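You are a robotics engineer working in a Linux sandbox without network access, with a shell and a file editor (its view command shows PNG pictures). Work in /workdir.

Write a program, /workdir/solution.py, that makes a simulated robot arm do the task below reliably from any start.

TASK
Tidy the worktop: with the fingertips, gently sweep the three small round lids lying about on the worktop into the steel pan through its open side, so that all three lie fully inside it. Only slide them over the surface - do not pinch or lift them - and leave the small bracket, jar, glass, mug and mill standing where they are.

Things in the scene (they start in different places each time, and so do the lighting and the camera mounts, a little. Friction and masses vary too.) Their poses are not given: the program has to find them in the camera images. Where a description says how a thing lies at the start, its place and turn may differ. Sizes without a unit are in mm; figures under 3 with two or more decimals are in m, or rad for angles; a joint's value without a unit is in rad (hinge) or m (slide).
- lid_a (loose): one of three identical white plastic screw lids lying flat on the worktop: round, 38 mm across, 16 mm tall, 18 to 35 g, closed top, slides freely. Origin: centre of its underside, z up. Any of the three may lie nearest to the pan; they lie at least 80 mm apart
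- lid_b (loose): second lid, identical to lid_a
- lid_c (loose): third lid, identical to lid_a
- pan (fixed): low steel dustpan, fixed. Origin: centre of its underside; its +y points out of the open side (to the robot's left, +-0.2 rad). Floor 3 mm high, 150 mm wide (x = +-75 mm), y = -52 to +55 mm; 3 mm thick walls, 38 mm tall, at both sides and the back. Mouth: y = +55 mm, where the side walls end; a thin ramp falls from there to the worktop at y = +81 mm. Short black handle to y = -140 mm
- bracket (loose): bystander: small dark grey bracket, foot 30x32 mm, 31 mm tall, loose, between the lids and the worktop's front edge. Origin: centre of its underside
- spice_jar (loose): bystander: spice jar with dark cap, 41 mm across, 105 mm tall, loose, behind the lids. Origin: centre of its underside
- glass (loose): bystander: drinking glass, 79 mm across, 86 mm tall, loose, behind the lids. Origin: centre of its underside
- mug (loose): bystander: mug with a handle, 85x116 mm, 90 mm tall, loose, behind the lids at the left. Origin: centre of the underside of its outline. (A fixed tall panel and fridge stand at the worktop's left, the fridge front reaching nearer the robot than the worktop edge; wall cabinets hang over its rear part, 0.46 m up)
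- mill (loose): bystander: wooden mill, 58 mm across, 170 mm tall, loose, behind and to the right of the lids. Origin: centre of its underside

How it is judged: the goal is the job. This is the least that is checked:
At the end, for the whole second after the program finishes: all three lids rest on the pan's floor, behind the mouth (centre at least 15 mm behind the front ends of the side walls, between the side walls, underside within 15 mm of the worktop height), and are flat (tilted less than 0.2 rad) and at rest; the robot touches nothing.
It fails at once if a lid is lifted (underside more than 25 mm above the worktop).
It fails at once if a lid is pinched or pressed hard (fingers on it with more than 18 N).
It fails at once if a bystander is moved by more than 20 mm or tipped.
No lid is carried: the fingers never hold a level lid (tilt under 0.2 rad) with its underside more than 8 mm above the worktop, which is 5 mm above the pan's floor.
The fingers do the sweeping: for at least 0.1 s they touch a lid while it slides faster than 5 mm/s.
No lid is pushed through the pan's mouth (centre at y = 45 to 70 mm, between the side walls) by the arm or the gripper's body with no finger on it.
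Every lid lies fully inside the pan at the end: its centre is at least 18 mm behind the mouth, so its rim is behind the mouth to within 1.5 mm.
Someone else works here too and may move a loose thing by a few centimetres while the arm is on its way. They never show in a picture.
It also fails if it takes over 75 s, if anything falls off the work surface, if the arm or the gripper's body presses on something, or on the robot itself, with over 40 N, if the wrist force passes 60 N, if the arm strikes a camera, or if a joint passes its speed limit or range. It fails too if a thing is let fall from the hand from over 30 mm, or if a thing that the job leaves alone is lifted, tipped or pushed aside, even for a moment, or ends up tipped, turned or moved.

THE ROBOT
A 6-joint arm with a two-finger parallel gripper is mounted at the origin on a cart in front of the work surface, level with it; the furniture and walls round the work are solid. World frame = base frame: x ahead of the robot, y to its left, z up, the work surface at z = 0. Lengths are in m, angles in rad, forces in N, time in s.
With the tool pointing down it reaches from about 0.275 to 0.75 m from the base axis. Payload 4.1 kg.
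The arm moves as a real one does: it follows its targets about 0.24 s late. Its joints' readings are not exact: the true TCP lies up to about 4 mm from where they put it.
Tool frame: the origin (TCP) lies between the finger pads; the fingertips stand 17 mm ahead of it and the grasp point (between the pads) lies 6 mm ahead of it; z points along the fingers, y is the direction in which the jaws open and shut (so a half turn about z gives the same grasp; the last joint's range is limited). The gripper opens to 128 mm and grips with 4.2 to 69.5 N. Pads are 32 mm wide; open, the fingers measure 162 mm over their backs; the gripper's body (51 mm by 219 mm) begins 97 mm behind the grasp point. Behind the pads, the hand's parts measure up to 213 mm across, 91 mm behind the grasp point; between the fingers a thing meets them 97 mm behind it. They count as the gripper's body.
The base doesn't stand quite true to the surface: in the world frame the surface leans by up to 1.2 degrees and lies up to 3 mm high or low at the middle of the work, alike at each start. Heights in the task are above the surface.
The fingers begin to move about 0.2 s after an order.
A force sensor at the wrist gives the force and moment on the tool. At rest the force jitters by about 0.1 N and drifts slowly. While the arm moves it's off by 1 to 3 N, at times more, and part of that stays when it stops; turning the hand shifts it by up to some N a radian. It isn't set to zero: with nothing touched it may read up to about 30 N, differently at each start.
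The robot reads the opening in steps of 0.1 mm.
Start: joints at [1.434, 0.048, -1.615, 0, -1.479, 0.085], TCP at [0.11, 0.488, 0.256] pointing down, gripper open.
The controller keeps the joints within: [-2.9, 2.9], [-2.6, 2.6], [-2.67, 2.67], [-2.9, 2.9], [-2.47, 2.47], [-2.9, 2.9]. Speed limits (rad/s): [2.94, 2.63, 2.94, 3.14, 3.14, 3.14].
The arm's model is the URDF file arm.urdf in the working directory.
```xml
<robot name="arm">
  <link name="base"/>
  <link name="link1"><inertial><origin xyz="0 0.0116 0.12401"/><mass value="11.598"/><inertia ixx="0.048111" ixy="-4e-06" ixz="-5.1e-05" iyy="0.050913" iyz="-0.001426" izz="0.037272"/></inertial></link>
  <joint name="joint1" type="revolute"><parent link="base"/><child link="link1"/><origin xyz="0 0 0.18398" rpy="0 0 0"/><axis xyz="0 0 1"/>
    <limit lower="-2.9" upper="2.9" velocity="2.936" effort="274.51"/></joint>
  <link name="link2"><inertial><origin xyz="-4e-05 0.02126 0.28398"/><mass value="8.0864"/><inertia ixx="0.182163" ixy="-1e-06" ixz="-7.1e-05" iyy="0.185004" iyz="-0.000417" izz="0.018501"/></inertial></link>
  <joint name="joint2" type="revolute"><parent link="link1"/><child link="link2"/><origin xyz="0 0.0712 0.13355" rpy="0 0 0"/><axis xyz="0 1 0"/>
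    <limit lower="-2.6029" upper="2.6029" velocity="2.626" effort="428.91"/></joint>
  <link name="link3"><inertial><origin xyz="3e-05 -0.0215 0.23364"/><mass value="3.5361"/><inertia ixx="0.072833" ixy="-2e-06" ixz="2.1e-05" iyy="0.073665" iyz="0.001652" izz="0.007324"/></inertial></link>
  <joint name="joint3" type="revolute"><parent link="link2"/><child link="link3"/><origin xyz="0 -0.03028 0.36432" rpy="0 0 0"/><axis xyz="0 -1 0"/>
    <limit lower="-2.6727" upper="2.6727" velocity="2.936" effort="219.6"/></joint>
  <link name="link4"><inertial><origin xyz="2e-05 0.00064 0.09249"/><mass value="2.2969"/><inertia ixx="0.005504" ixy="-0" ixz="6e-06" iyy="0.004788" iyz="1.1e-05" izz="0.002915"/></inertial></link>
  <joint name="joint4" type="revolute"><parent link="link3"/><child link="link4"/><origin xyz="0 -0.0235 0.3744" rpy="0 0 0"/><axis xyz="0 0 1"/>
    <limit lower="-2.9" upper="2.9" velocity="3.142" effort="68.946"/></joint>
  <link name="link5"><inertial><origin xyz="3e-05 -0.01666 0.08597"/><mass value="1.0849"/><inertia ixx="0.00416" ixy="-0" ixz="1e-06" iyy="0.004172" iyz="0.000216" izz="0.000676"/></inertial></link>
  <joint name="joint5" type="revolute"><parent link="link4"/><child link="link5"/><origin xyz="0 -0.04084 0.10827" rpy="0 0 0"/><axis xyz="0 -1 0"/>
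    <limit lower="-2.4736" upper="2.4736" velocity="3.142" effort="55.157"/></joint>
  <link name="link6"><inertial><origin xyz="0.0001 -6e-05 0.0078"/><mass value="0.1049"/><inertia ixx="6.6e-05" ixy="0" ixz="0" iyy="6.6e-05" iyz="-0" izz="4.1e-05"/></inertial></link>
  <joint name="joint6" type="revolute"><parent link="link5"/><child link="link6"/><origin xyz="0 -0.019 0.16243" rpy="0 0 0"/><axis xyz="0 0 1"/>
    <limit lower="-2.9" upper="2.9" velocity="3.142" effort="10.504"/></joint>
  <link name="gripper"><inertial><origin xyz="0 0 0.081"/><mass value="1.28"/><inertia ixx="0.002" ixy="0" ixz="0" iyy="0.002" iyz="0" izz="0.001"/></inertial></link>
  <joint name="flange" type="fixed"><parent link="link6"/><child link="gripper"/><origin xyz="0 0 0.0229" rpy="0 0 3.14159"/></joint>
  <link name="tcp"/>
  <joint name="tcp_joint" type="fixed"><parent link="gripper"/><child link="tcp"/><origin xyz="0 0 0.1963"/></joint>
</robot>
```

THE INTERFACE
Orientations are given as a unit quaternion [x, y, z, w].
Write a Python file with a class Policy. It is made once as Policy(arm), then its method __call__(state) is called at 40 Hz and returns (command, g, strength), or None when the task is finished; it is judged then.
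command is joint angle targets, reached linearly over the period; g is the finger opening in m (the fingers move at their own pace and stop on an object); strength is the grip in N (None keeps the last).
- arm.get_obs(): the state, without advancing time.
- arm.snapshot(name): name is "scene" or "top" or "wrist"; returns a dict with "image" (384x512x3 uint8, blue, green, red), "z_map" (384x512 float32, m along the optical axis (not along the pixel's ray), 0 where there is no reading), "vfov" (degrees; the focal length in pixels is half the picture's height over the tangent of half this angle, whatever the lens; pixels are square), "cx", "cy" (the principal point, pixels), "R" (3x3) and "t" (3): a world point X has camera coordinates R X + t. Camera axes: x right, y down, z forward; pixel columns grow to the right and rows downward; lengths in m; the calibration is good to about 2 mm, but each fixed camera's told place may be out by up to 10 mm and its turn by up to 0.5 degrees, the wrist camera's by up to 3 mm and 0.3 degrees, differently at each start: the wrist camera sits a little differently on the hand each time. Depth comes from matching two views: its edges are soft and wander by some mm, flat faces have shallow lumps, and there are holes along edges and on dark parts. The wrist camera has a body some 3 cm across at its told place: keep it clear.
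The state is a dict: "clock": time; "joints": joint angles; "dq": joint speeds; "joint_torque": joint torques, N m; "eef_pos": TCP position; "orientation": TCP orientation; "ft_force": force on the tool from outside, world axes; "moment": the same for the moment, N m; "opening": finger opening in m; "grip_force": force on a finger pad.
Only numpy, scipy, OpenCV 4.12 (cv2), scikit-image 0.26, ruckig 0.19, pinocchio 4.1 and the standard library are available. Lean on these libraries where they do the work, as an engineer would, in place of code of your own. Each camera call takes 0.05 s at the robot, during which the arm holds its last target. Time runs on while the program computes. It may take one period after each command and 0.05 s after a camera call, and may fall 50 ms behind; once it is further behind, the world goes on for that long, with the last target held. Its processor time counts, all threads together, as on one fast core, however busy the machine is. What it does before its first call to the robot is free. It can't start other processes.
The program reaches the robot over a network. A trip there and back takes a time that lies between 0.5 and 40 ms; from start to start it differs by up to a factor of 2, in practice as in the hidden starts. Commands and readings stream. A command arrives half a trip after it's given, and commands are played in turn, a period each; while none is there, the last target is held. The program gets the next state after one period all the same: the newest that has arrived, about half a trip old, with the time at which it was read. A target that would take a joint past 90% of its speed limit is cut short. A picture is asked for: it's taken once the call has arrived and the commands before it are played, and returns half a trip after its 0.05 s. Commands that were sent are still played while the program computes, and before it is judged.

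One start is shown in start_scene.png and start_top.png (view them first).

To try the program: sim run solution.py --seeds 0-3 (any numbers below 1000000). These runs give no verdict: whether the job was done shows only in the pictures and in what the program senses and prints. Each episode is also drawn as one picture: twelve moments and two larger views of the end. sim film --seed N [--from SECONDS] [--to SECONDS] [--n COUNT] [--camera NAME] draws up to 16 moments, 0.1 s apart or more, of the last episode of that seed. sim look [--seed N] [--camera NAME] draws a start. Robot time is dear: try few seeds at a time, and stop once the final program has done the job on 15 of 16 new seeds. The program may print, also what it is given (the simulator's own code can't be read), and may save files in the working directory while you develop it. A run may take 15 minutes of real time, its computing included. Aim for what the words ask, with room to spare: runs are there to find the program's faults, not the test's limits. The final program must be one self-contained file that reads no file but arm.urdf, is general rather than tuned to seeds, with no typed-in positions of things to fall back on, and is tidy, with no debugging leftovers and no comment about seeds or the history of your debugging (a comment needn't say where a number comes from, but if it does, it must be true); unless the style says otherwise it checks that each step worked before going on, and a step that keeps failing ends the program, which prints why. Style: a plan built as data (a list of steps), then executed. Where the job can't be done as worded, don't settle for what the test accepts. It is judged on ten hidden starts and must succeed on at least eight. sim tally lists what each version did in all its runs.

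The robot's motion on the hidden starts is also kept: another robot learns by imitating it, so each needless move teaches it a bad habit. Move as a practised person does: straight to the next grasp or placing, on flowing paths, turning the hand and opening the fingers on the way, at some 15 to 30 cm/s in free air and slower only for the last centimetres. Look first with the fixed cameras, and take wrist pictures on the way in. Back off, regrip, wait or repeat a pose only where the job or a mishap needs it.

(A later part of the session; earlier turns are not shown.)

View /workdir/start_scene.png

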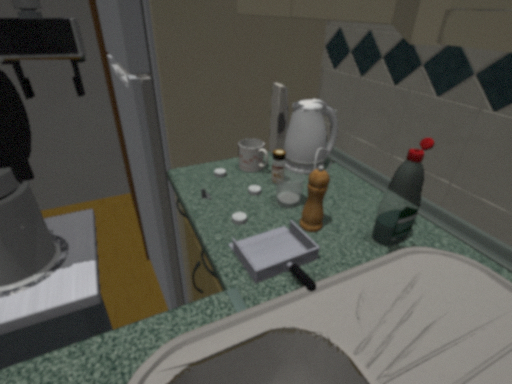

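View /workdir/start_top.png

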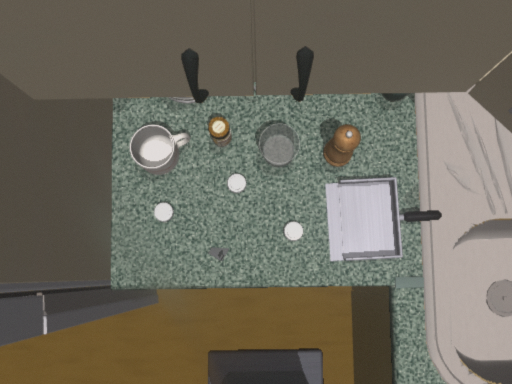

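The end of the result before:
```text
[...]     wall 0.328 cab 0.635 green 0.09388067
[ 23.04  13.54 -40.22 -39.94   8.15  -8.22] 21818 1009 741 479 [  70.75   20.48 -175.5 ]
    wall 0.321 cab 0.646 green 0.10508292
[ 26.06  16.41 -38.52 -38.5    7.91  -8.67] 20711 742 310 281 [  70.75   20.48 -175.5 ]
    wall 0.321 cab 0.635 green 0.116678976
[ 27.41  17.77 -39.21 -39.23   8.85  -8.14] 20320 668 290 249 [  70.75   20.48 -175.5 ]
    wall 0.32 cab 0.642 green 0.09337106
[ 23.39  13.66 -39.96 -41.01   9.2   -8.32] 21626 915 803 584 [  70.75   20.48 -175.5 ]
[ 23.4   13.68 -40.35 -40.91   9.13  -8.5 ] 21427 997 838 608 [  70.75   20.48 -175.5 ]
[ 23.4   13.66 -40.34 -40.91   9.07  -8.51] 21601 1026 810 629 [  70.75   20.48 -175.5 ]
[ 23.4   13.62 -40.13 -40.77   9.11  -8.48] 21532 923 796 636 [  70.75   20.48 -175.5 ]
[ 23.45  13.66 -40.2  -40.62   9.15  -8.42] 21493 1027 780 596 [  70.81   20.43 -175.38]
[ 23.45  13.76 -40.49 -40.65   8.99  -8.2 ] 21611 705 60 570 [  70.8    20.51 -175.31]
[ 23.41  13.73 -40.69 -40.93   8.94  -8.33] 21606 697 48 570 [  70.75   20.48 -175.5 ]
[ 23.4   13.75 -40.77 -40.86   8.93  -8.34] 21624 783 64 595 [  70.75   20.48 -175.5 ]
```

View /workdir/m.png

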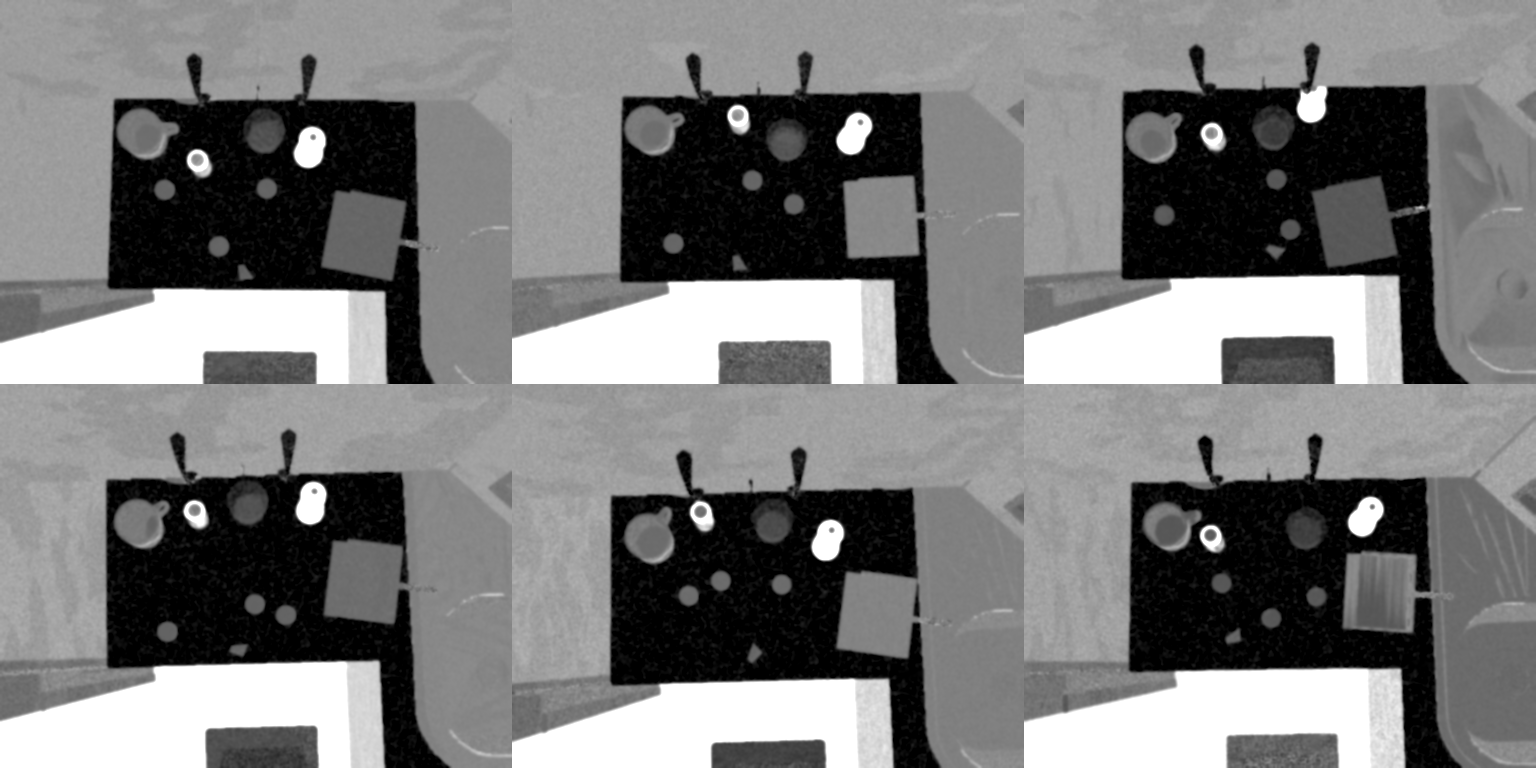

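```bash
cd /workdir; cat > solution.py <<'E'
"""Sweep three lids into a dustpan with the fingertips.

The fingers are held a little apart, so that their two front edges form a notch
that steers a round lid without gripping it. The top camera gives a map of the
worktop, and all paths are planned in that map. Wrist pictures tie the map to
the arm, measure the worktop's height and find each lid again before it is
touched.

A hand pose is (x, y, h, yaw, fwd, side): the centre of a lid lying in the notch,
the height of the lowest fingertip corner, the way the notch faces, and the lean
of the hand forwards and to its right.
"""
from collections import namedtuple

import cv2
import numpy as np
import pinocchio as pin
from scipy.interpolate import BSpline
from scipy.ndimage import map_coordinates
from scipy.optimize import least_squares, linear_sum_assignment
from scipy.spatial.transform import Rotation

cv2.setNumThreads(1)

DT = 0.025
X, Y, H, YAW, FWD, SIDE = range(6)

# Things; the pan's figures are in its own frame.
LID_COUNT, LID_R, LID_H = 3, 0.019, 0.016
PAN_SIDE, PAN_BACK, PAN_MOUTH, PAN_LIP = 0.075, -0.052, 0.055, 0.081
PAN_FLOOR, PAN_WALL, PAN_HEIGHT = 0.003, 0.003, 0.038
STOWED_Y = PAN_MOUTH - LID_R - 0.006
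BACK_SLOTS = [(0.017, -0.020), (-0.031, -0.020)]
FRONT_SLOTS = [(-0.007, 0.016), (-0.033, 0.016), (0.030, 0.016)]
# (height read in a depth picture, height then assumed): bracket, glass or mug, jar, mill.
HEIGHT_CLASSES = [(0.0, PAN_HEIGHT), (0.045, 0.091), (0.092, 0.106), (0.120, 0.172)]
CABINET_Z, HANDLE_Z, HANDLE_DEPTH = 0.46, 0.52, 0.035

# The hand.
GAP, GRIP = 0.022, 5.0
FINGER_WIDTH, FINGER_THICKNESS, TIP_AHEAD = 0.032, 0.017, 0.017
PAD_THICKNESS, PAD_TOP = 0.008, -0.041
FINGER_SPAN = GAP / 2 + FINGER_THICKNESS
NOTCH_DEPTH = np.sqrt(LID_R ** 2 - (GAP / 2) ** 2)
TCP_FROM_EDGE = np.array([-FINGER_WIDTH / 2, 0.0, TIP_AHEAD])
HAND_TO_TOOL = np.diag([1.0, -1.0, -1.0])
WRIST_HEIGHT, WRIST_RADIUS, WRIST_LENGTH = 0.399, 0.052, 0.133

# Motion.
SWEEP_H, LOOK_H, HOVER_H, STANDOFF = 0.006, 0.036, 0.060, 0.008
FREE_SPEED, DESCENT_SPEED, TOUCH_SPEED, SWEEP_SPEED, RAMP_SPEED = 0.28, 0.08, 0.05, 0.15, 0.08
FREE_ACCEL, SWEEP_ACCEL = 0.7, 0.35
MAX_FWD, MAX_SIDE, MAX_SLIP = 0.48, 0.17, 0.26
MARGINS = np.array([0.012, 0.016, 0.022, 0.012])  # wanted round fingers, body, wrist, lid
ROOMY, PASSABLE, BLOCKED = 0.6, 0.25, 0.1  # shares of those margins
FORCE_LIMIT = 12.0
MAX_MISHAPS = 5

# The map's grid; rows run along x and columns along y.
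CELL = 0.002
GRID_ORIGIN, GRID_SHAPE = np.array([0.32, -0.38]), (250, 370)
GRID_XY = (GRID_ORIGIN + CELL * np.moveaxis(np.indices(GRID_SHAPE), 0, -1)).astype(np.float32)


class Mishap(Exception):
    """A step did not work out."""


# ---------------------------------------------------------------- geometry

def lattice(xs, ys, zs):
    return np.array([(x, y, z) for x in xs for y in ys for z in zs])


# Outline points, from the middle of the fingertips' front edge: x ahead, y left, z up.
FINGER_POINTS = np.vstack([
    lattice((0, -0.016, -0.032), (-FINGER_SPAN, FINGER_SPAN), (0,)),
    lattice((0, -0.032), (-GAP / 2, GAP / 2), (0,)),
    lattice((0, -0.032), (-FINGER_SPAN, FINGER_SPAN), (0.035, 0.07))])
BODY_POINTS = np.vstack([
    lattice((0.002, -0.034), (-0.055, 0.055), (0.102,)),
    lattice((0.010, -0.042), np.linspace(-0.11, 0.11, 9), (0.108,)),
    lattice((-0.016,), (-0.11, 0.11), (0.108, 0.165)),
    lattice((0.010, -0.042), (-0.11, -0.08, 0.08, 0.11), (0.165,)),
    lattice((0.010, -0.042), (-0.11, 0.11), (0.215,)),
    lattice((0.075,), (-0.04, 0.0), (0.172,))])
HAND_POINTS = np.vstack([FINGER_POINTS, BODY_POINTS])


def heading(angle):
    return np.stack([np.cos(angle), np.sin(angle)], -1)


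def wrap(angle):
    return (angle + np.pi) % (2 * np.pi) - np.pi


def ease(u):
    u = np.clip(u, 0, 1)
    return u * u * (3 - 2 * u)


def hinge(value):
    return np.maximum(value, 0)


def arc_length(points):
    return np.r_[0, np.cumsum(np.linalg.norm(np.diff(points, axis=0), axis=1))]


def corner_distance(a, b):
    """Signed distance to the region where both a and b are negative."""
    return np.hypot(hinge(a), hinge(b)) + np.minimum(np.maximum(a, b), 0)


def hand_frames(poses):
    """Rotation of the hand and middle of the fingertips' front edge, for each pose."""
    rotation = Rotation.from_euler("ZYX", poses[:, YAW:]).as_matrix()
    nest = NOTCH_DEPTH + (LID_H - SWEEP_H) * np.tan(poses[:, FWD])
    height = poses[:, H] + FINGER_SPAN * np.abs(np.sin(poses[:, SIDE]))
    return rotation, np.c_[poses[:, :2] - nest[:, None] * heading(poses[:, YAW]), height]


def wrist_points(rotation, edge):
    """The wrist's centre, and points round both ends of its housing, which juts out to the left."""
    centre = edge + rotation @ np.array([TCP_FROM_EDGE[0], 0, WRIST_HEIGHT])
    up = rotation[:, :, 2]
    bearing = np.arctan2(centre[:, 1], centre[:, 0]) + 0.09
    forearm = np.c_[0.9 * heading(bearing), np.full(len(edge), -0.43)]
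    left = np.cross(up, forearm)
    left /= np.linalg.norm(left, axis=1, keepdims=True)
    ring = WRIST_RADIUS * heading(np.arange(8) * np.pi / 4) @ np.stack([up, np.cross(left, up)], 1)
    ends = [(centre + along * left)[:, None] + ring for along in (-0.02, WRIST_LENGTH)]
    return centre, np.concatenate(ends, 1)


class Pan:
    def __init__(self, x, y, turn):
        self.origin = np.array([x, y])
        self.axes = heading(np.array([turn, turn + np.pi / 2]))
        self.inward = turn - np.pi / 2

    def local(self, xy):
        return (xy - self.origin) @ self.axes.T

    def world(self, xy):
        return self.origin + np.asarray(xy) @ self.axes

    def covers(self, xy, grow=0.0):
        x, y = np.moveaxis(self.local(xy), -1, 0)
        return (np.abs(x) < PAN_SIDE + grow) & (y > PAN_BACK - grow) & (y < PAN_LIP + grow)

    def walls(self, xy):
        x, y = np.moveaxis(self.local(xy), -1, 0)
        rim = (np.abs(x) > PAN_SIDE - PAN_WALL) | (y < PAN_BACK + PAN_WALL)
        return self.covers(xy, 0.002) & rim & (y < PAN_MOUTH + 0.001)

    def floor(self, xy):
        """Height of the floor or the ramp under fingers whose notch is at xy."""
        return PAN_FLOOR * ease((PAN_LIP - self.local(xy)[..., 1]) / (PAN_LIP - PAN_MOUTH))

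    def holds(self, xy):
        return self.covers(xy) & (self.local(xy)[..., 1] < STOWED_Y)


# ---------------------------------------------------------------- perception

class View:
    """One picture with its calibration, less a known error in camera coordinates."""

    def __init__(self, shot, error=0.0):
        self.image = shot["image"]
        self.R, self.t = np.asarray(shot["R"]), np.asarray(shot["t"]) + error
        self.eye = -self.R.T @ self.t
        self.focal = self.image.shape[0] / 2 / np.tan(np.radians(shot["vfov"]) / 2)
        self.centre = np.array([shot["cx"], shot["cy"]])
        self.depth = shot["z_map"]

    def points(self, step):
        """World point of every step-th pixel, NaN where there is no reading."""
        z = self.depth[::step, ::step]
        z = np.where(z > 0, z, np.nan)
        v, u = np.ogrid[:self.depth.shape[0]:step, :self.depth.shape[1]:step]
        rays = np.dstack([(u - self.centre[0]) * z, (v - self.centre[1]) * z, self.focal * z])
        return rays @ (self.R / self.focal) + self.eye

    def grid_pixels(self, plane, shift=(0.0, 0.0), lift=0.0):
        """The pixel at which each grid cell shows, taken at `lift` above the plane."""
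        cell_to_world = np.array([[0, CELL, GRID_ORIGIN[0] + shift[0]],
                                  [CELL, 0, GRID_ORIGIN[1] + shift[1]], [0, 0, 1]])
        on_plane = np.array([[1, 0, 0], [0, 1, 0], plane + [0, 0, lift]])
        lens = np.array([[self.focal, 0, self.centre[0]], [0, self.focal, self.centre[1]], [0, 0, 1]])
        return lens @ (self.R @ on_plane + np.outer(self.t, [0, 0, 1])) @ cell_to_world

    def cast(self, xy, height):
        """Where a point at this height seems to lie on the worktop."""
        return self.eye[:2] + (xy - self.eye[:2]) * (self.eye[2] / (self.eye[2] - height))


def to_grid(image, homography, step=1, outside=np.nan):
    return cv2.warpPerspective(
        image.astype(np.float32), np.diag([1 / step, 1 / step, 1]) @ homography, GRID_SHAPE[::-1],
        flags=cv2.INTER_LINEAR | cv2.WARP_INVERSE_MAP, borderValue=outside)


def cells(xy):
    return (xy - GRID_ORIGIN) / CELL


def scatter(xy):
    """Grid mask of the cells that hold any of the points."""
    index = np.rint(cells(xy)).astype(int)
    index = index[((index >= 0) & (index < GRID_SHAPE)).all(1)]
    mask = np.zeros(GRID_SHAPE, bool)
    mask[tuple(index.T)] = True
    return mask


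def disc(radius, size=None):
    reach = int((size or radius) / CELL)
    return np.hypot(*np.ogrid[-reach:reach + 1, -reach:reach + 1]) * CELL <= radius + 1e-9


def grow(mask, radius):
    return cv2.dilate(mask.astype(np.uint8), disc(radius).astype(np.uint8)) > 0


def despeckle(mask):
    return cv2.morphologyEx(mask.astype(np.uint8), cv2.MORPH_OPEN, np.ones((3, 3), np.uint8)) > 0


def share(mask, kernel):
    return cv2.filter2D(mask.astype(np.float32), -1, kernel.astype(np.float32) / kernel.sum())


def peaks(score, least):
    """Map positions of the highest peaks of a lid score, at least a lid apart."""
    score, found = score.copy(), []
    while len(found) < LID_COUNT and score.max() > least:
        i, j = np.unravel_index(score.argmax(), GRID_SHAPE)
        near = np.s_[max(i - 6, 0):i + 7, max(j - 6, 0):j + 7]
        weight = hinge(score[near] - score[i, j] + 0.1)
        found.append(np.tensordot(weight, GRID_XY[near], 2) / weight.sum())
        cv2.circle(score, (int(j), int(i)), int(1.7 * LID_R / CELL), 0, -1)
    return np.reshape(found, (-1, 2))


def above(points, plane):
    return points[..., 2] - points[..., :2] @ plane[:2] - plane[2]


def fit_plane(points):
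    """Plane z = a x + b y + c through most of the points, and the points that lie in it."""
    design = np.c_[points[:, :2], np.ones(len(points))]
    plane = np.array([0, 0, np.median(points[:, 2])])
    for _ in range(5):
        miss = np.abs(above(points, plane))
        keep = miss < 3 * np.median(miss)
        plane = np.linalg.lstsq(design[keep], points[keep, 2], rcond=None)[0]
    return plane, points[keep]


def grain(image, homography, bare, blur):
    """The worktop's speckle on the grid, free of lighting, and zero off the bare worktop."""
    grey = cv2.GaussianBlur(image[..., 1].astype(np.float32), (0, 0), blur)
    level = np.log(to_grid(grey, homography, outside=0) + 4)
    return np.clip(level - cv2.GaussianBlur(level, (0, 0), 2), -0.15, 0.15) * bare


class WristCamera:
    """Corrects the camera's told place by where its first picture shows the fingers."""

    def __init__(self, shot, state):
        view = View(shot)
        tool = Rotation.from_quat(state["orientation"]).as_matrix()
        self.tool_axes = view.R @ tool
        self.tcp = view.R @ state["eef_pos"] + view.t
        points = (view.points(1).reshape(-1, 3) - state["eef_pos"]) @ tool
        x, y, z = points[points[:, 2] < 0].T
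        half = state["opening"] / 2
        back = np.abs(y) - half - PAD_THICKNESS
        front = (z > -0.065) & (np.abs(x - FINGER_WIDTH / 2) < 0.006) & (np.abs(back - 0.004) < 0.003)
        inner = (np.abs(z + 0.06) < 0.01) & (np.abs(x - 0.003) < 0.008) & (np.abs(back) < 0.006)
        pad = (np.abs(z - PAD_TOP) < 0.006) & (np.abs(x) < 0.008) & (np.abs(back + 0.004) < 0.003)
        self.error = np.zeros(3)
        if min(front.sum(), pad.sum(), (inner & (y > 0)).sum(), (inner & (y < 0)).sum()) > 30:
            middle = (np.median(y[inner & (y > 0)]) + np.median(y[inner & (y < 0)])) / 2
            seen = [np.median(x[front]) - FINGER_WIDTH / 2, middle, np.median(z[pad]) - PAD_TOP]
            self.error = self.tool_axes @ np.clip(seen, -0.004, 0.004)

    def read(self, shot):
        """The view, and its points at half resolution with the hand blanked out."""
        view = View(shot, self.error)
        points = view.points(2)
        x, y, z = np.moveaxis((points @ view.R.T + view.t - self.tcp) @ self.tool_axes, -1, 0)
        fingers = (np.abs(x) < 0.02) & (np.abs(y) < FINGER_SPAN + 0.004) & (z < 0.005)
        body = (np.abs(x) < 0.03) & (np.abs(y) < 0.115) & (z < -0.08)
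        points[cv2.dilate((fingers | body).astype(np.uint8), np.ones((9, 9), np.uint8)) > 0] = np.nan
        return view, points


class Scene:
    """The map: pan, lids, furniture, and the height of all else that stands on the worktop."""

    def __init__(self, shot):
        view = View(shot)
        cloud = view.points(2).reshape(-1, 3)
        x, y, z = cloud.T
        ahead = (np.abs(z) < 0.03) & (x > GRID_ORIGIN[0]) & (np.abs(y) < 0.2)
        self.top_plane, _ = fit_plane(cloud[ahead][::3])
        self.top_pixels = view.grid_pixels(self.top_plane)
        self.front_edge = np.percentile(x[ahead], 0.5)
        upright = (z > 0.2) & (z < 0.4)
        self.panel_y = np.median(y[upright & (y > 0) & (x > self.front_edge + 0.05) & (x < 0.6)])
        self.fridge_x = np.median(x[upright & (y > self.panel_y + 0.04) & (x < self.front_edge)])
        self.cabinet_x = np.median(x[(z > HANDLE_Z) & (np.abs(y) < 0.2) & (x > self.front_edge)])
        self.worktop = (GRID_XY[..., 0] > self.front_edge + 0.006) & (GRID_XY[..., 1] < self.panel_y - 0.015)

        self.green = np.median(self.greenness(view)[scatter(cloud[ahead, :2])])
        things, hidden, _, _ = self.segment(view)
        self.pan = self.find_pan(view, things & ~hidden)
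        self.pan_area, self.pan_walls = self.pan.covers(GRID_XY, 0.014), self.pan.walls(GRID_XY)
        self.bare = self.worktop & ~grow(things | hidden, 0.004)
        self.grain = grain(view.image, self.top_pixels, self.bare, 0.4)
        self.lids = np.zeros((0, 2))
        self.height = np.zeros(GRID_SHAPE, np.float32)
        self.height[hidden & (GRID_XY[..., 0] > self.cabinet_x + 0.1)] = HEIGHT_CLASSES[-1][1]
        self.read_top(shot)

        # Robot xy = map xy + shift, and robot z = height + plane.
        self.shift, self.plane = np.zeros(2), self.top_plane
        self.floor_points = np.zeros((0, 3))
        self.tied = False

    def greenness(self, view):
        colour = cv2.GaussianBlur(view.image.astype(np.float32), (0, 0), 1.2) + 3
        return to_grid(np.log(colour[..., 1] / colour[..., 2]), self.top_pixels, outside=0)

    def segment(self, view):
        """Grid masks of what is not worktop and of what is hidden, and the picture's points."""
        points = view.points(2)
        height = above(points, self.top_plane)
        seen_height = to_grid(height, self.top_pixels, 2)
        hidden = grow(seen_height > 0.19, 0.016)
        things = despeckle(self.greenness(view) < self.green - 0.048) | (seen_height > 0.03)
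        return things, hidden, points[..., :2], height

    @staticmethod
    def find_pan(view, things):
        """Match the pan's outline, with worktop before it and at its sides, then fit its edges."""
        reach = 55
        window = CELL * np.moveaxis(np.mgrid[-reach:reach + 1, -reach:reach + 1], 0, -1)
        signed = cv2.copyMakeBorder(things.astype(np.float32) * 2 - 1, *[reach] * 4, cv2.BORDER_CONSTANT)
        best = (-np.inf, None)
        for turn in np.linspace(-0.24, 0.24, 7):
            pan = Pan(0, 0, turn)
            inside = pan.covers(window)
            around = pan.covers(window, 0.016) & ~inside & (pan.local(window)[..., 1] > PAN_BACK)
            template = (inside / inside.sum() - around / around.sum()).astype(np.float32)
            _, score, _, (j, i) = cv2.minMaxLoc(cv2.matchTemplate(signed, template, cv2.TM_CCORR))
            best = max(best, (score, (*GRID_XY[i, j].tolist(), turn)))
        if best[0] < 1.2:
            raise Mishap("the pan is not in the top picture")

        soft = cv2.GaussianBlur(things.astype(np.float32), (0, 0), 2)
        lip = lattice(np.linspace(-0.06, 0.06, 20), (PAN_LIP,), (0,))[:, :2]
        sides = lattice((-PAN_SIDE, PAN_SIDE), np.linspace(-0.035, 0.04, 12), (0,))[:, :2]

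        def misfit(values):
            pan = Pan(*values)
            foot = pan.world(sides)
            crest = view.cast(foot, PAN_HEIGHT)
            leans_out = np.abs(pan.local(crest)[:, :1]) > PAN_SIDE
            outline = np.vstack([pan.world(lip), np.where(leans_out, crest, foot)])
            return map_coordinates(soft, cells(outline).T, np.float64, order=1) - 0.5

        return Pan(*least_squares(misfit, best[1], loss="soft_l1", f_scale=0.1, x_scale=[1, 1, 15]).x)

    def read_top(self, shot, state=None):
        """Update lids and bystanders wherever the top camera sees past the robot."""
        view = View(shot)
        things, hidden, xy, height = self.segment(view)
        if state is not None:
            hand = Rotation.from_quat(state["orientation"]).as_matrix() @ HAND_TO_TOOL
            outline = state["eef_pos"] + (HAND_POINTS - TCP_FROM_EDGE) @ hand.T
            shadow = cells(view.cast(outline[:, :2] - self.shift, outline[:, 2:]))[:, ::-1]
            cover = np.zeros(GRID_SHAPE, np.uint8)
            cv2.fillConvexPoly(cover, cv2.convexHull(shadow.astype(np.int32)), 1)
            hidden |= grow(cover, 0.024)
        visible = self.worktop & ~hidden & ~self.pan_area
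        self.height[visible & ~things] = 0
        things &= visible
        for read, assumed in HEIGHT_CLASSES:
            near = grow(scatter(xy[(height > read) & (height < 0.19)]), 0.02) if read else True
            self.height[things & near & (self.height < assumed)] = assumed

        core, ring = disc(LID_R - 0.003), disc(0.027) & ~disc(LID_R + 0.003, 0.027)
        score = share(things & (self.height <= PAN_HEIGHT + 1e-6), core) - share(things | hidden, ring)
        self.track(view.cast(peaks(score, 0.72), -LID_H / 2), ~self.pan.holds(self.lids))

    def read_wrist(self, view, points):
        """Tie the map to the arm and find the lids in view; returns which lids were seen."""
        ground = points[::3, ::3].reshape(-1, 3)
        ground = ground[np.abs(above(ground, self.plane)) < 0.025]
        index = np.clip(np.rint(cells(ground[:, :2] - self.shift)).astype(int), 0, np.array(GRID_SHAPE) - 1)
        ground = ground[(self.bare & ~self.pan_area)[tuple(index.T)]]
        if len(ground) > 200:
            self.floor_points = np.vstack([self.floor_points[::3], fit_plane(ground)[1]])
            self.plane, _ = fit_plane(self.floor_points)
        height = above(points, self.plane)
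        self.register(view, height)
        if not self.tied:
            return []

        standing = (height > 0.027) & (height < 0.19)
        xy, tall = points[standing][:, :2] - self.shift, height[standing]
        for read, assumed in HEIGHT_CLASSES:
            found = scatter(xy[tall > read]) & self.worktop & ~self.pan_area
            found &= share(found, np.ones((3, 3))) > 0.5
            self.height[found & (self.height < assumed)] = assumed

        level = to_grid(height, view.grid_pixels(self.plane, self.shift, LID_H), 2)
        lid_top = (level > 0.011) & (level < 0.023)
        other = (level < 0.008) | ((level > 0.027) & (self.pan_area | (self.height > 0)))
        score = share(lid_top.astype(np.float32) - other, disc(LID_R)) * self.worktop
        return self.track(peaks(score, 0.35), np.ones(len(self.lids), bool))

    def register(self, view, height):
        """Find the shift that lays the wrist picture's speckle on the top picture's."""
        pixels = view.grid_pixels(self.plane, self.shift)
        bare = ~grow(~(np.abs(to_grid(cv2.medianBlur(np.nan_to_num(height, nan=1).astype(np.float32), 3),
                                      pixels, 2)) < 0.004), 0.004)
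        patch = grain(view.image, pixels, bare, 0.45 * CELL * view.focal / view.eye[2])
        reach = 16
        match = cv2.matchTemplate(self.grain, patch[reach:-reach, reach:-reach], cv2.TM_CCORR)
        _, top, _, (j, i) = cv2.minMaxLoc(match)
        if top > 7 * match.std() and 0 < min(i, j) and max(i, j) < 2 * reach:
            offset = [(a - c) / (2 * (a - 2 * b + c))
                      for a, b, c in (match[i - 1:i + 2, j], match[i, j - 1:j + 2])]
            self.shift = self.shift - CELL * (np.array([i, j]) + offset - reach)
            self.tied = True

    def track(self, found, eligible):
        """Move the known lids to where they were found; returns which lids those are."""
        if len(self.lids) == 0:
            self.lids, seen = found, list(range(len(found)))
        else:
            cost = np.linalg.norm(self.lids[:, None] - found, axis=2) + ~eligible[:, None]
            pairs = [(k, n) for k, n in zip(*linear_sum_assignment(np.sqrt(cost))) if cost[k, n] < 0.09]
            for k, n in pairs:
                self.lids[k] = found[n]
            seen = [k for k, _ in pairs]
        self.height[grow(scatter(self.lids), LID_R + 0.007) & (self.height <= PAN_HEIGHT + 1e-6)] = 0
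        standing = np.maximum(self.height, PAN_HEIGHT * self.pan_walls)
        self.fields = np.dstack([self.distance_field(standing > assumed - 1e-4) for _, assumed in HEIGHT_CLASSES])
        return seen

    @staticmethod
    def distance_field(mask):
        outside, inside = (cv2.distanceTransform(m.astype(np.uint8), cv2.DIST_L2, 5) for m in (~mask, mask))
        return CELL * np.clip(outside - inside, -100, 100)

    def loose_lids(self):
        """The lids that are not in the pan, nearest to its mouth first."""
        distance = np.linalg.norm(self.lids - self.pan.world((0, PAN_MOUTH)), axis=1)
        return [k for k in np.argsort(distance) if not self.pan.holds(self.lids[k])]

    def free_slots(self, lid):
        """Places in the pan that no stowed lid lies on or before, the deep ones first."""
        stowed = self.pan.local(self.lids[self.pan.holds(self.lids)])
        across = self.pan.local(self.lids[lid])[0]
        slots = sorted(BACK_SLOTS, key=lambda slot: abs(slot[0] - across)) + FRONT_SLOTS
        return [self.pan.world((x, y)) for x, y in slots
                if (np.hypot(stowed[:, 0] - x, hinge(y - stowed[:, 1])) > 2 * LID_R).all()]

    def furniture_distance(self, points):
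        x, y, z = np.moveaxis(points, -1, 0)
        left = corner_distance(self.fridge_x - 0.015 - x, self.panel_y - y)
        cabinet = corner_distance(self.cabinet_x - x, CABINET_Z - z)
        handles = corner_distance(self.cabinet_x - HANDLE_DEPTH - x, HANDLE_Z - z)
        return np.minimum(left, np.minimum(cabinet, handles))

    def distance(self, points, lids):
        """Distance from points to the nearest bystander, pan wall, piece of furniture or given lid."""
        place = np.clip(cells(points[..., :2]), 0, np.array(GRID_SHAPE) - 1.001)
        index = place.astype(int)
        u, v = np.moveaxis(place - index, -1, 0)[..., None]
        first = index[..., 0] * GRID_SHAPE[1] + index[..., 1]
        table = self.fields.reshape(-1, len(HEIGHT_CLASSES))
        a, b, c, d = (table.take(first + k, 0) for k in (0, 1, GRID_SHAPE[1], GRID_SHAPE[1] + 1))
        beside = (a + (b - a) * v) * (1 - u) + (c + (d - c) * v) * u
        nearest = self.furniture_distance(points)
        for k, (_, top) in enumerate(HEIGHT_CLASSES):
            nearest = np.minimum(nearest, corner_distance(beside[..., k], points[..., 2] - top))
        for x, y in lids:
            beside = np.hypot(points[..., 0] - x, points[..., 1] - y) - LID_R
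            nearest = np.minimum(nearest, corner_distance(beside, points[..., 2] - LID_H))
        return nearest


# ---------------------------------------------------------------- path planning

Sweep = namedtuple("Sweep", "lid control")
KNOTS = 8
SPLINE = BSpline(np.r_[0, 0, 0, np.linspace(0, 1, KNOTS - 2), 1, 1, 1], np.eye(KNOTS), 3)
DENSE = SPLINE(np.linspace(0, 1, 120))
EVEN = np.convolve(SPLINE.t[1:-1], np.ones(3) / 3, "valid")  # control points of a steady line
STRAIN = SPLINE(EVEN, 2) / KNOTS ** 2
PACE = SPLINE(EVEN, 1) / KNOTS


class Planner:
    """Bends spline paths of hand poses clear of everything in the scene."""

    def __init__(self, scene):
        self.scene = scene

    def lids_but(self, lid=None):
        return self.scene.lids[[k for k in self.scene.loose_lids() if k != lid]]

    def room(self, poses, lids, pushing):
        """Clearance of fingers, body, wrist and pushed lid as shares of their margins; wrist centres."""
        rotation, edge = hand_frames(poses)
        hand = self.scene.distance(edge[:, None] + HAND_POINTS @ rotation.transpose(0, 2, 1), lids)
        centre, housing = wrist_points(rotation, edge)
        lid = np.ones(len(poses))
        if pushing:
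            lid = self.scene.distance(poses[:, :3] * [1, 1, 0] - [0, 0, 1], lids) - LID_R
            lid = np.minimum(lid, poses[:, X] - LID_R - self.scene.front_edge)
        split = len(FINGER_POINTS)
        wrist = self.scene.furniture_distance(housing).min(1)
        return np.c_[hand[:, :split].min(1), hand[:, split:].min(1), wrist, lid] / MARGINS, centre

    def penalties(self, poses, lids, pushing):
        """Want of clearance, of reach and of turn left in the last joint, for each pose."""
        room, centre = self.room(poses, lids, pushing)
        too_near = hinge(0.31 - np.hypot(centre[:, 0], centre[:, 1])) / 0.005
        twisted = hinge(np.arctan2(centre[:, 1], centre[:, 0]) - poses[:, YAW] - 2.55) / 0.02
        return np.c_[5 * hinge(1 - room), too_near, twisted]

    @staticmethod
    def optimise(control, free, low, high, bases, local, linear, budget):
        """Least squares over the free control values.

        Row n of each basis gives sample n's pose, or its rate; local maps these, side by
        side, to that sample's residuals. linear maps the control values to more residuals.
        """
        count, width = len(bases[0]), 6 * len(bases)
        chain = np.concatenate([np.einsum("nk,cd->nckd", b, np.eye(6))[:, :, free] for b in bases], 1)
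        used = [c for c in range(width) if free[:, c % 6].any() and c < 8]
        nudge = 1e-5 * np.vstack([np.zeros(width), np.eye(width)[used]])
        linear_slope = linear[:, free.ravel()]

        def filled(values):
            full = control.copy()
            full[free] = values
            return full

        def samples(values):
            return np.hstack([basis @ filled(values) for basis in bases])

        def residuals(values):
            return np.r_[local(samples(values)).ravel(), linear @ filled(values).ravel()]

        def jacobian(values):
            rows = local((samples(values) + nudge[:, None]).reshape(-1, width)).reshape(len(nudge), count, -1)
            slope = (rows[1:] - rows[0]).transpose(1, 2, 0) / 1e-5 @ chain[:, used]
            return np.vstack([slope.reshape(-1, free.sum()), linear_slope])

        low, high, scale = (np.broadcast_to(v, control.shape)[free]
                            for v in (low, high, [0.02, 0.02, 0.02, 0.25, 0.1, 0.1]))
        start = np.clip(control[free], low + 0.1 * scale, high - 0.1 * scale)
        fit = least_squares(lambda step: residuals(start + step - scale), scale,
                            lambda step: jacobian(start + step - scale),
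                            (low - start + scale, high - start + scale), x_scale=scale, ftol=0.01, max_nfev=budget)
        return filled(start + fit.x - scale)

    def guess_sweep(self, lid, slot, veer):
        """A curve that leaves the lid `veer` off the direct line and enters the pan squarely."""
        pan, start = self.scene.pan, self.scene.lids[lid]
        gate = slot - heading(pan.inward) * min(0.12, 0.6 * np.linalg.norm(slot - start))
        direct = gate - start
        lead = start + heading(np.arctan2(direct[1], direct[0]) + veer) * max(0.5 * np.linalg.norm(direct), 0.03)
        curve = BSpline([0] * 4 + [1] * 4, np.array([start, lead, gate, slot]), 3)
        control = np.zeros((KNOTS, 6))
        control[:, :2], control[:, H] = curve(EVEN), SWEEP_H
        rate = curve(EVEN, 1)
        control[:, YAW] = pan.inward + wrap(np.arctan2(rate[:, 1], rate[:, 0]) - pan.inward)
        control[:, FWD] = np.clip((control[:, Y] - self.scene.panel_y + 0.22) / WRIST_HEIGHT, 0, MAX_FWD)
        return Sweep(lid, control)

    def refine_sweep(self, sweep, budget=20):
        u = np.r_[0, 0, np.linspace(0, 1, 26)]
        standoff, lift = np.zeros((2, len(u)))
        standoff[:2], lift[0] = STANDOFF, HOVER_H - SWEEP_H
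        lids = self.lids_but(sweep.lid)

        def local(rows):
            repeats = len(rows) // len(u)
            poses = rows[:, :6].copy()
            poses[:, :2] -= np.tile(standoff, repeats)[:, None] * heading(poses[:, YAW])
            poses[:, H] += np.tile(lift, repeats)
            slip = wrap(poses[:, YAW] - np.arctan2(rows[:, 6 + Y], rows[:, 6 + X]))
            return np.c_[self.penalties(poses, lids, True), slip / 0.6, hinge(np.abs(slip) - MAX_SLIP) / 0.03]

        free = np.ones((KNOTS, 6), bool)
        free[:, H] = free[0, :2] = free[-1, :2] = free[-1, YAW] = False
        linear = np.vstack([np.kron(STRAIN, np.diag([50, 50, 0, 3, 6, 10])),
                            np.kron(PACE, np.diag([12, 12, 0, 3, 3, 5])),
                            np.kron(np.eye(KNOTS), np.diag([0, 0, 0, 0, 1.5, 4])[FWD:])])
        low, high = [-1, -1, 0, -4, 0, -MAX_SIDE], [1, 1, 1, 2, MAX_FWD, MAX_SIDE]
        control = self.optimise(sweep.control, free, low, high, [SPLINE(u), SPLINE(u, 1)], local, linear, budget)
        return Sweep(sweep.lid, control)

    def sweep_path(self, sweep):
        """The sweep's poses, from the stand-off behind the lid to the slot."""
        path = DENSE @ sweep.control
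        lead_in = np.tile(path[0], (4, 1))
        lead_in[:, :2] -= np.outer(np.linspace(STANDOFF, 0, 4, endpoint=False), heading(path[0, YAW]))
        path = np.vstack([lead_in, path])
        path[:, H] += self.scene.pan.floor(path[:, :2]) - 0.012 * np.abs(path[:, SIDE])
        return path

    def sweep_room(self, lid, path):
        """The least clearance along the path, or zero if the lid would roll out of the notch."""
        step = np.diff(path[:, :2], axis=0)
        slip = np.abs(wrap(path[1:, YAW] - np.arctan2(step[:, 1], step[:, 0])))
        if slip.max(initial=0) > 1.6 * MAX_SLIP:
            return 0.0
        return self.room(path[::2], self.lids_but(lid), True)[0].min()

    def best_sweep(self):
        """The first roomy sweep, trying the nearest lid and the directest way first, or the roomiest."""
        best, best_room = None, PASSABLE
        tries = [(lid, slot, veer) for veers in ((0,), (-0.9, 0.9)) for lid in self.scene.loose_lids()
                 for slot in self.scene.free_slots(lid)[:1] for veer in veers]
        for lid, slot, veer in tries:
            sweep = self.refine_sweep(self.guess_sweep(lid, slot, veer))
            room = self.sweep_room(lid, self.sweep_path(sweep))
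            if room > best_room:
                best, best_room = sweep, room
            if room > ROOMY:
                break
        if best is None:
            raise Mishap("there is no clear way to sweep any of the remaining lids")
        return best

    @staticmethod
    def backed_off(pose):
        """The way out from a lid: backwards and a little up."""
        return pose + np.r_[-0.018 * heading(pose[YAW]), 0.008, 0, 0, 0]

    def transit(self, start, end):
        """A path through the air that comes straight down on the end pose."""
        control = np.tile(end, (KNOTS, 1))
        control[-3:-1, H] = HOVER_H, HOVER_H / 2
        blend = np.linspace(0, 1, KNOTS - 2)[:, None]
        control[:-2] = start + blend * (control[-3] - start)
        free = np.zeros((KNOTS, 6), bool)
        free[1:-3] = True
        if start[H] < LOOK_H / 2:
            control[1], free[1] = self.backed_off(start), False
        elif start[X] < self.scene.fridge_x:
            control[2:4, :2] = np.array([self.scene.fridge_x, self.scene.panel_y]) - [[0.11, 0.08], [0.01, 0.17]]
        lids = self.lids_but()
        linear = np.vstack([np.kron(STRAIN[:-2], np.diag([25, 25, 15, 3, 6, 6])),
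                            np.kron(PACE[:-2], np.diag([12, 12, 8, 2, 4, 6]))])
        low, high = [-1, -1, HOVER_H - 0.005, -4, 0, -0.3], [1, 1, 0.3, 2, MAX_FWD + 0.1, 0.3]
        control = self.optimise(control, free, low, high, [SPLINE(np.linspace(0.04, 0.9, 26))],
                                lambda poses: self.penalties(poses, lids, False), linear, 15)
        return DENSE @ control

    def transit_is_clear(self, path):
        """Whether the path keeps clear, or at least comes no nearer to anything than it starts."""
        room = self.room(path[::2], self.lids_but(), False)[0]
        return (room.min(0) > np.minimum(BLOCKED, room[0] - 0.05)).all()


# ---------------------------------------------------------------- motion

class Motion:
    """Travels along a path of poses within speed and acceleration limits, and ends at rest."""

    def __init__(self, path, speeds, accel):
        self.path, self.accel = path.copy(), accel
        self.s = arc_length(path * [1, 1, 1, 0.1, 0.2, 0.2]) + 1e-9 * np.arange(len(path))
        tangent = np.gradient(path[:, :3], self.s, axis=0)
        curvature = np.linalg.norm(np.gradient(tangent, self.s, axis=0), axis=1)
        squared = np.minimum(np.square(speeds), accel / (curvature + 1e-6))
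        squared[-1] = 0
        braking = 2 * accel * self.s
        self.squared_limit = np.minimum.accumulate((squared + braking)[::-1])[::-1] - braking
        self.at, self.speed = 0.0, 0.0

    @property
    def index(self):
        return np.searchsorted(self.s, self.at)

    def advance(self):
        limit = np.sqrt(hinge(np.interp(self.at + self.speed * DT / 2, self.s, self.squared_limit)))
        self.speed = max(min(self.speed + self.accel * DT, limit), 0.008)
        self.at = min(self.at + self.speed * DT, self.s[-1])
        return np.array([np.interp(self.at, self.s, column) for column in self.path.T])

    def bend(self, change, by_index):
        """Ease a change of pose into the rest of the path, in full from by_index on."""
        self.path += np.outer(ease((self.s - self.at) / max(self.s[by_index] - self.at, 0.005)), change)


class Kinematics:
    def __init__(self):
        self.model = pin.buildModelFromUrdf("arm.urdf")
        self.data = self.model.createData()
        self.tcp = self.model.getFrameId("tcp")

    def solve(self, rotation, position, joints):
        target = pin.SE3(rotation, position)
        for _ in range(4):
            pin.framesForwardKinematics(self.model, self.data, joints)
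            error = pin.log6(self.data.oMf[self.tcp].actInv(target)).vector
            jacobian = pin.computeFrameJacobian(self.model, self.data, joints, self.tcp)
            joints = joints + np.linalg.solve(jacobian.T @ jacobian + 1e-6 * np.eye(6), jacobian.T @ error)
        return np.clip(joints, self.model.lowerPositionLimit + 0.02, self.model.upperPositionLimit - 0.02)


# ---------------------------------------------------------------- the job

class Policy:
    """Builds a list of steps and runs them; a step that moves the arm yields once a period."""

    def __init__(self, arm):
        self.arm = arm
        self.kinematics = Kinematics()
        self.program = self.run()

    def __call__(self, state):
        self.state = state
        if next(self.program, "finished") == "finished":
            return None
        return self.joints, GAP, GRIP

    def build_plan(self):
        one_lid = [self.choose_sweep, self.approach, self.sweep_lid, self.confirm_lid]
        return one_lid * len(self.scene.loose_lids()) + [self.withdraw, self.confirm_all]

    def run(self):
        try:
            self.survey()
        except Mishap as mishap:
            print(f"Stopped: {mishap}.")
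            return
        plan, mishaps = self.build_plan(), 0
        while plan:
            step = plan.pop(0)
            try:
                yield from step() or ()
            except Mishap as mishap:
                mishaps += 1
                print(f"{self.state['clock']:.1f} s, {step.__name__}: {mishap}.")
                if mishaps > MAX_MISHAPS:
                    print("Stopped: too many steps failed.")
                    yield from self.withdraw()
                    return
                plan = [self.look_round] * (step != self.approach) + self.build_plan()
        print("All three lids lie in the pan.")

    # Steps

    def survey(self):
        """Map the worktop from the top camera and calibrate the wrist camera."""
        self.scene = Scene(self.arm.snapshot("top"))
        if len(self.scene.lids) != LID_COUNT:
            raise Mishap(f"the top picture shows {len(self.scene.lids)} lids")
        self.planner = Planner(self.scene)
        self.wrist = WristCamera(self.arm.snapshot("wrist"), self.state)
        self.joints = np.array(self.state["joints"])
        self.shift, self.plane, self.trim = self.scene.shift, self.scene.plane, 0.0
        hand = Rotation.from_quat(self.state["orientation"]).as_matrix() @ HAND_TO_TOOL
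        self.pose = np.r_[0, 0, 0, Rotation.from_matrix(hand).as_euler("ZYX")]
        edge = self.state["eef_pos"] - hand @ TCP_FROM_EDGE
        self.pose[:3] = np.r_[edge[:2], above(edge, self.plane)] - hand_frames(self.pose[None])[1][0]

    def choose_sweep(self):
        self.sweep = self.planner.best_sweep()

    def approach(self):
        """Come down behind the lid, looking at it on the way in."""
        path = self.planner.transit(self.pose, self.planner.sweep_path(self.sweep)[0])
        if not self.planner.transit_is_clear(path):
            raise Mishap("the way to the lid is blocked")
        last_look = np.flatnonzero(np.r_[True, path[1:, H] > LOOK_H])[-1]
        left = arc_length(path[::-1, :3])[::-1]
        motion = Motion(path, np.minimum(DESCENT_SPEED + 3 * hinge(left - 0.035), FREE_SPEED), FREE_ACCEL)

        if not self.scene.tied:
            first_look = np.argmax(path[:, X] > self.scene.front_edge + 0.02)
            yield from self.follow(motion, min(first_look, last_look - 20))
            self.look()
            self.follow_lid(motion, last_look - 10, 0.06)
        yield from self.follow(motion, last_look)
        if self.sweep.lid not in self.look():
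            yield from self.look_round()
            raise Mishap("the lid was not where it had been seen")
        self.follow_lid(motion, np.flatnonzero(path[:, H] > LID_H + 0.004)[-1], 0.006)
        yield from self.follow(motion, guarded=True)

    def sweep_lid(self):
        """Slide the lid to its slot, checking before the ramp that it is in the notch."""
        lid, path = self.sweep.lid, self.planner.sweep_path(self.sweep)
        gone = arc_length(path[:, :2])
        to_ramp = self.scene.pan.local(path[:, :2])[:, 1] - PAN_LIP - LID_R
        speeds = np.minimum(TOUCH_SPEED + 4 * hinge(gone - STANDOFF - 0.004), RAMP_SPEED + 2 * hinge(to_ramp))
        motion = Motion(path, np.minimum(speeds, SWEEP_SPEED), SWEEP_ACCEL)
        check = np.flatnonzero((gone > 0.05) & (to_ramp < 0.02))
        if len(check):
            yield from self.follow(motion, check[0], lid=lid)
            notch = self.notch()
            if lid not in self.look() or np.linalg.norm(self.scene.lids[lid] - notch) > 0.015:
                raise Mishap("the lid slipped from the fingertips")
            if self.planner.sweep_room(lid, path[motion.index:]) < BLOCKED:
                raise Mishap("something has come into the lid's way")
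        yield from self.follow(motion, lid=lid)
        for _ in range(4):
            yield

    def confirm_lid(self):
        lid = self.sweep.lid
        if lid not in self.look(top=len(self.scene.loose_lids()) > 0) or lid in self.scene.loose_lids():
            raise Mishap("the lid is not inside the pan")

    def withdraw(self, height=HOVER_H):
        """Back the fingers off and raise them, no higher than the surroundings allow."""
        if self.pose[H] > height - 0.005:
            return
        back = self.planner.backed_off(self.pose) if self.pose[H] < LOOK_H / 2 else self.pose
        top = back.copy()
        top[H] = height
        path = BSpline([0] * 3 + [1] * 3, np.array([self.pose, back, top]), 2)(np.linspace(0, 1, 40))
        while path[-1, H] > LOOK_H + 0.005 and not self.planner.transit_is_clear(path):
            path = path[:-2]
        if path[-1, H] > self.pose[H] + 0.002:
            yield from self.follow(Motion(path, np.full(len(path), SWEEP_SPEED), FREE_ACCEL))
        for _ in range(6):
            yield

    def look_round(self):
        """After a mishap, rise clear of the lids and take fresh pictures."""
        yield from self.withdraw(0.09)
        self.look(top=True)

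    def confirm_all(self):
        seen = self.look()
        if len(seen) < LID_COUNT or self.scene.loose_lids():
            raise Mishap("not all lids are seen inside the pan")

    # Helpers

    def look(self, top=False):
        """Take a wrist picture, and a top one if asked; returns the lids that the wrist camera saw."""
        if top:
            self.scene.read_top(self.arm.snapshot("top"), self.arm.get_obs())
        return self.scene.read_wrist(*self.wrist.read(self.arm.snapshot("wrist")))

    def notch(self):
        """Where in the map a lid lying in the notch is now."""
        hand = Rotation.from_quat(self.state["orientation"]).as_matrix() @ HAND_TO_TOOL
        return (self.state["eef_pos"] + hand @ ([NOTCH_DEPTH, 0, 0] - TCP_FROM_EDGE))[:2] - self.shift

    def follow_lid(self, motion, by_index, tolerance):
        """Shift the start of the sweep, and the way to it, to where the lid was just seen."""
        lid, control = self.sweep
        moved = self.scene.lids[lid] - control[0, :2]
        distance = np.linalg.norm(moved)
        if distance > tolerance:
            raise Mishap(f"the lid has been moved by {distance * 1000:.0f} mm")
        self.sweep = Sweep(lid, control + np.outer(1 - ease(EVEN), np.r_[moved, 0, 0, 0, 0]))
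        if distance > 0.006:
            self.sweep = self.planner.refine_sweep(self.sweep, 12)
        path = self.planner.sweep_path(self.sweep)
        motion.bend(path[0] - motion.path[-1], by_index)
        if (self.planner.sweep_room(lid, path) < BLOCKED
                or not self.planner.transit_is_clear(motion.path[motion.index:])):
            raise Mishap("something has come into the way")

    def follow(self, motion, until=-1, guarded=False, lid=None):
        """Play the motion up to a path index; feel for a jam if guarded or pushing a lid."""
        resting = np.array(self.state["ft_force"])
        while motion.at < motion.s[until]:
            self.pose = motion.advance()
            self.shift = self.shift + 0.15 * (self.scene.shift - self.shift)
            self.plane = self.plane + 0.15 * (self.scene.plane - self.plane)
            (hand,), (edge,) = hand_frames(self.pose[None])
            edge[:2] += self.shift
            edge[2] += self.plane @ np.r_[edge[:2], 1] + self.trim
            self.joints = self.kinematics.solve(hand @ HAND_TO_TOOL, edge + hand @ TCP_FROM_EDGE, self.joints)
            yield
            if lid is not None:
                self.scene.lids[lid] = self.notch()
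            force = self.state["ft_force"] - resting
            if (guarded or lid is not None) and np.linalg.norm(force) > FORCE_LIMIT:
                self.trim += 0.002 * (force[2] > FORCE_LIMIT / 2)
                raise Mishap("the fingers met resistance")
E
cat > off.py <<'E'
import os;os.environ['OPENBLAS_NUM_THREADS']='1'
import pickle,time,sys,glob,numpy as np,cv2
import solution as S
np.set_printoptions(precision=3,suppress=True,linewidth=170)
def draw(sc,paths=()):
    im=cv2.applyColorMap((np.maximum(sc.height,sc.pan_walls*.038)/.18*255).astype('u1'),cv2.COLORMAP_VIRIDIS)
    im=cv2.resize(im,None,fx=2,fy=2,interpolation=0)
    px=lambda p:(S.cells(np.asarray(p))[...,::-1]*2+.5).astype(np.int32)
    for l in sc.lids:cv2.circle(im,tuple(px(l).tolist()),19,(255,255,255),1)
    for p,col in paths:
        cv2.polylines(im,[px(p[:,:2])],False,col,1)
        if col[1]==255:
          for k in(0,len(p)//2,-1):
            R,e=S.hand_frames(p[[k]])
            for pts in(S.FINGER_POINTS[:10],S.BODY_POINTS[4:22]):
                cv2.polylines(im,[cv2.convexHull(px((e+pts@R[0].T)[:,:2]))],True,col if k==0 else (120,120,120),1)
    return np.ascontiguousarray(im[::-1,::-1])
def episode(sc,verbose=True):
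    pl=S.Planner(sc);pose=np.array([.117,.518,.24,1.349,0,0]);paths=[];l0=sc.lids.copy();worst=9
    try:
      while sc.loose_lids():
        t=time.process_time();sw=pl.best_sweep();t1=time.process_time();p=pl.sweep_path(sw);tr=pl.transit(pose,p[0]);t2=time.process_time()
        r=pl.room(p,pl.lids_but(sw.lid),True)[0].min(0);rt=pl.room(tr,pl.lids_but(),False)[0].min(0)[:3]
        worst=min(worst,r.min(),9 if pl.transit_is_clear(tr) else -1)
        if verbose:print(f' lid {sw.lid} {t1-t:.3f} {t2-t1:.3f}',r*S.MARGINS*1e3,rt*S.MARGINS[:3]*1e3,'start',p[0],'maxlean',abs(p[:,4:]).max(0),'maxh',tr[:,2].max().round(3))
        paths+=[(p,(0,255,255)),(tr,(255,100,0))];pose=p[-1];sc.lids[sw.lid]=pose[:2]
    except S.Mishap as e: print(e);worst=-2
    sc.lids=l0
    return paths,worst
if __name__=='__main__':
    ims=[]
    for f in sorted(glob.glob('data/s*.pkl'))[:6]:
        d=pickle.load(open(f,'rb'));t=time.process_time();sc=S.Scene(d['top'])
        print(f,round(time.process_time()-t,3),sc.lids.ravel(),sc.pan.origin,sc.pan.inward+np.pi/2,np.array([sc.front_edge,sc.panel_y,sc.fridge_x,sc.cabinet_x]))
        ims.append(draw(sc,episode(sc)[0]))
    cv2.imwrite('m.png',np.vstack([np.hstack(ims[i:i+2]) for i in(0,2,4)]))
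E
python3 off.py
```

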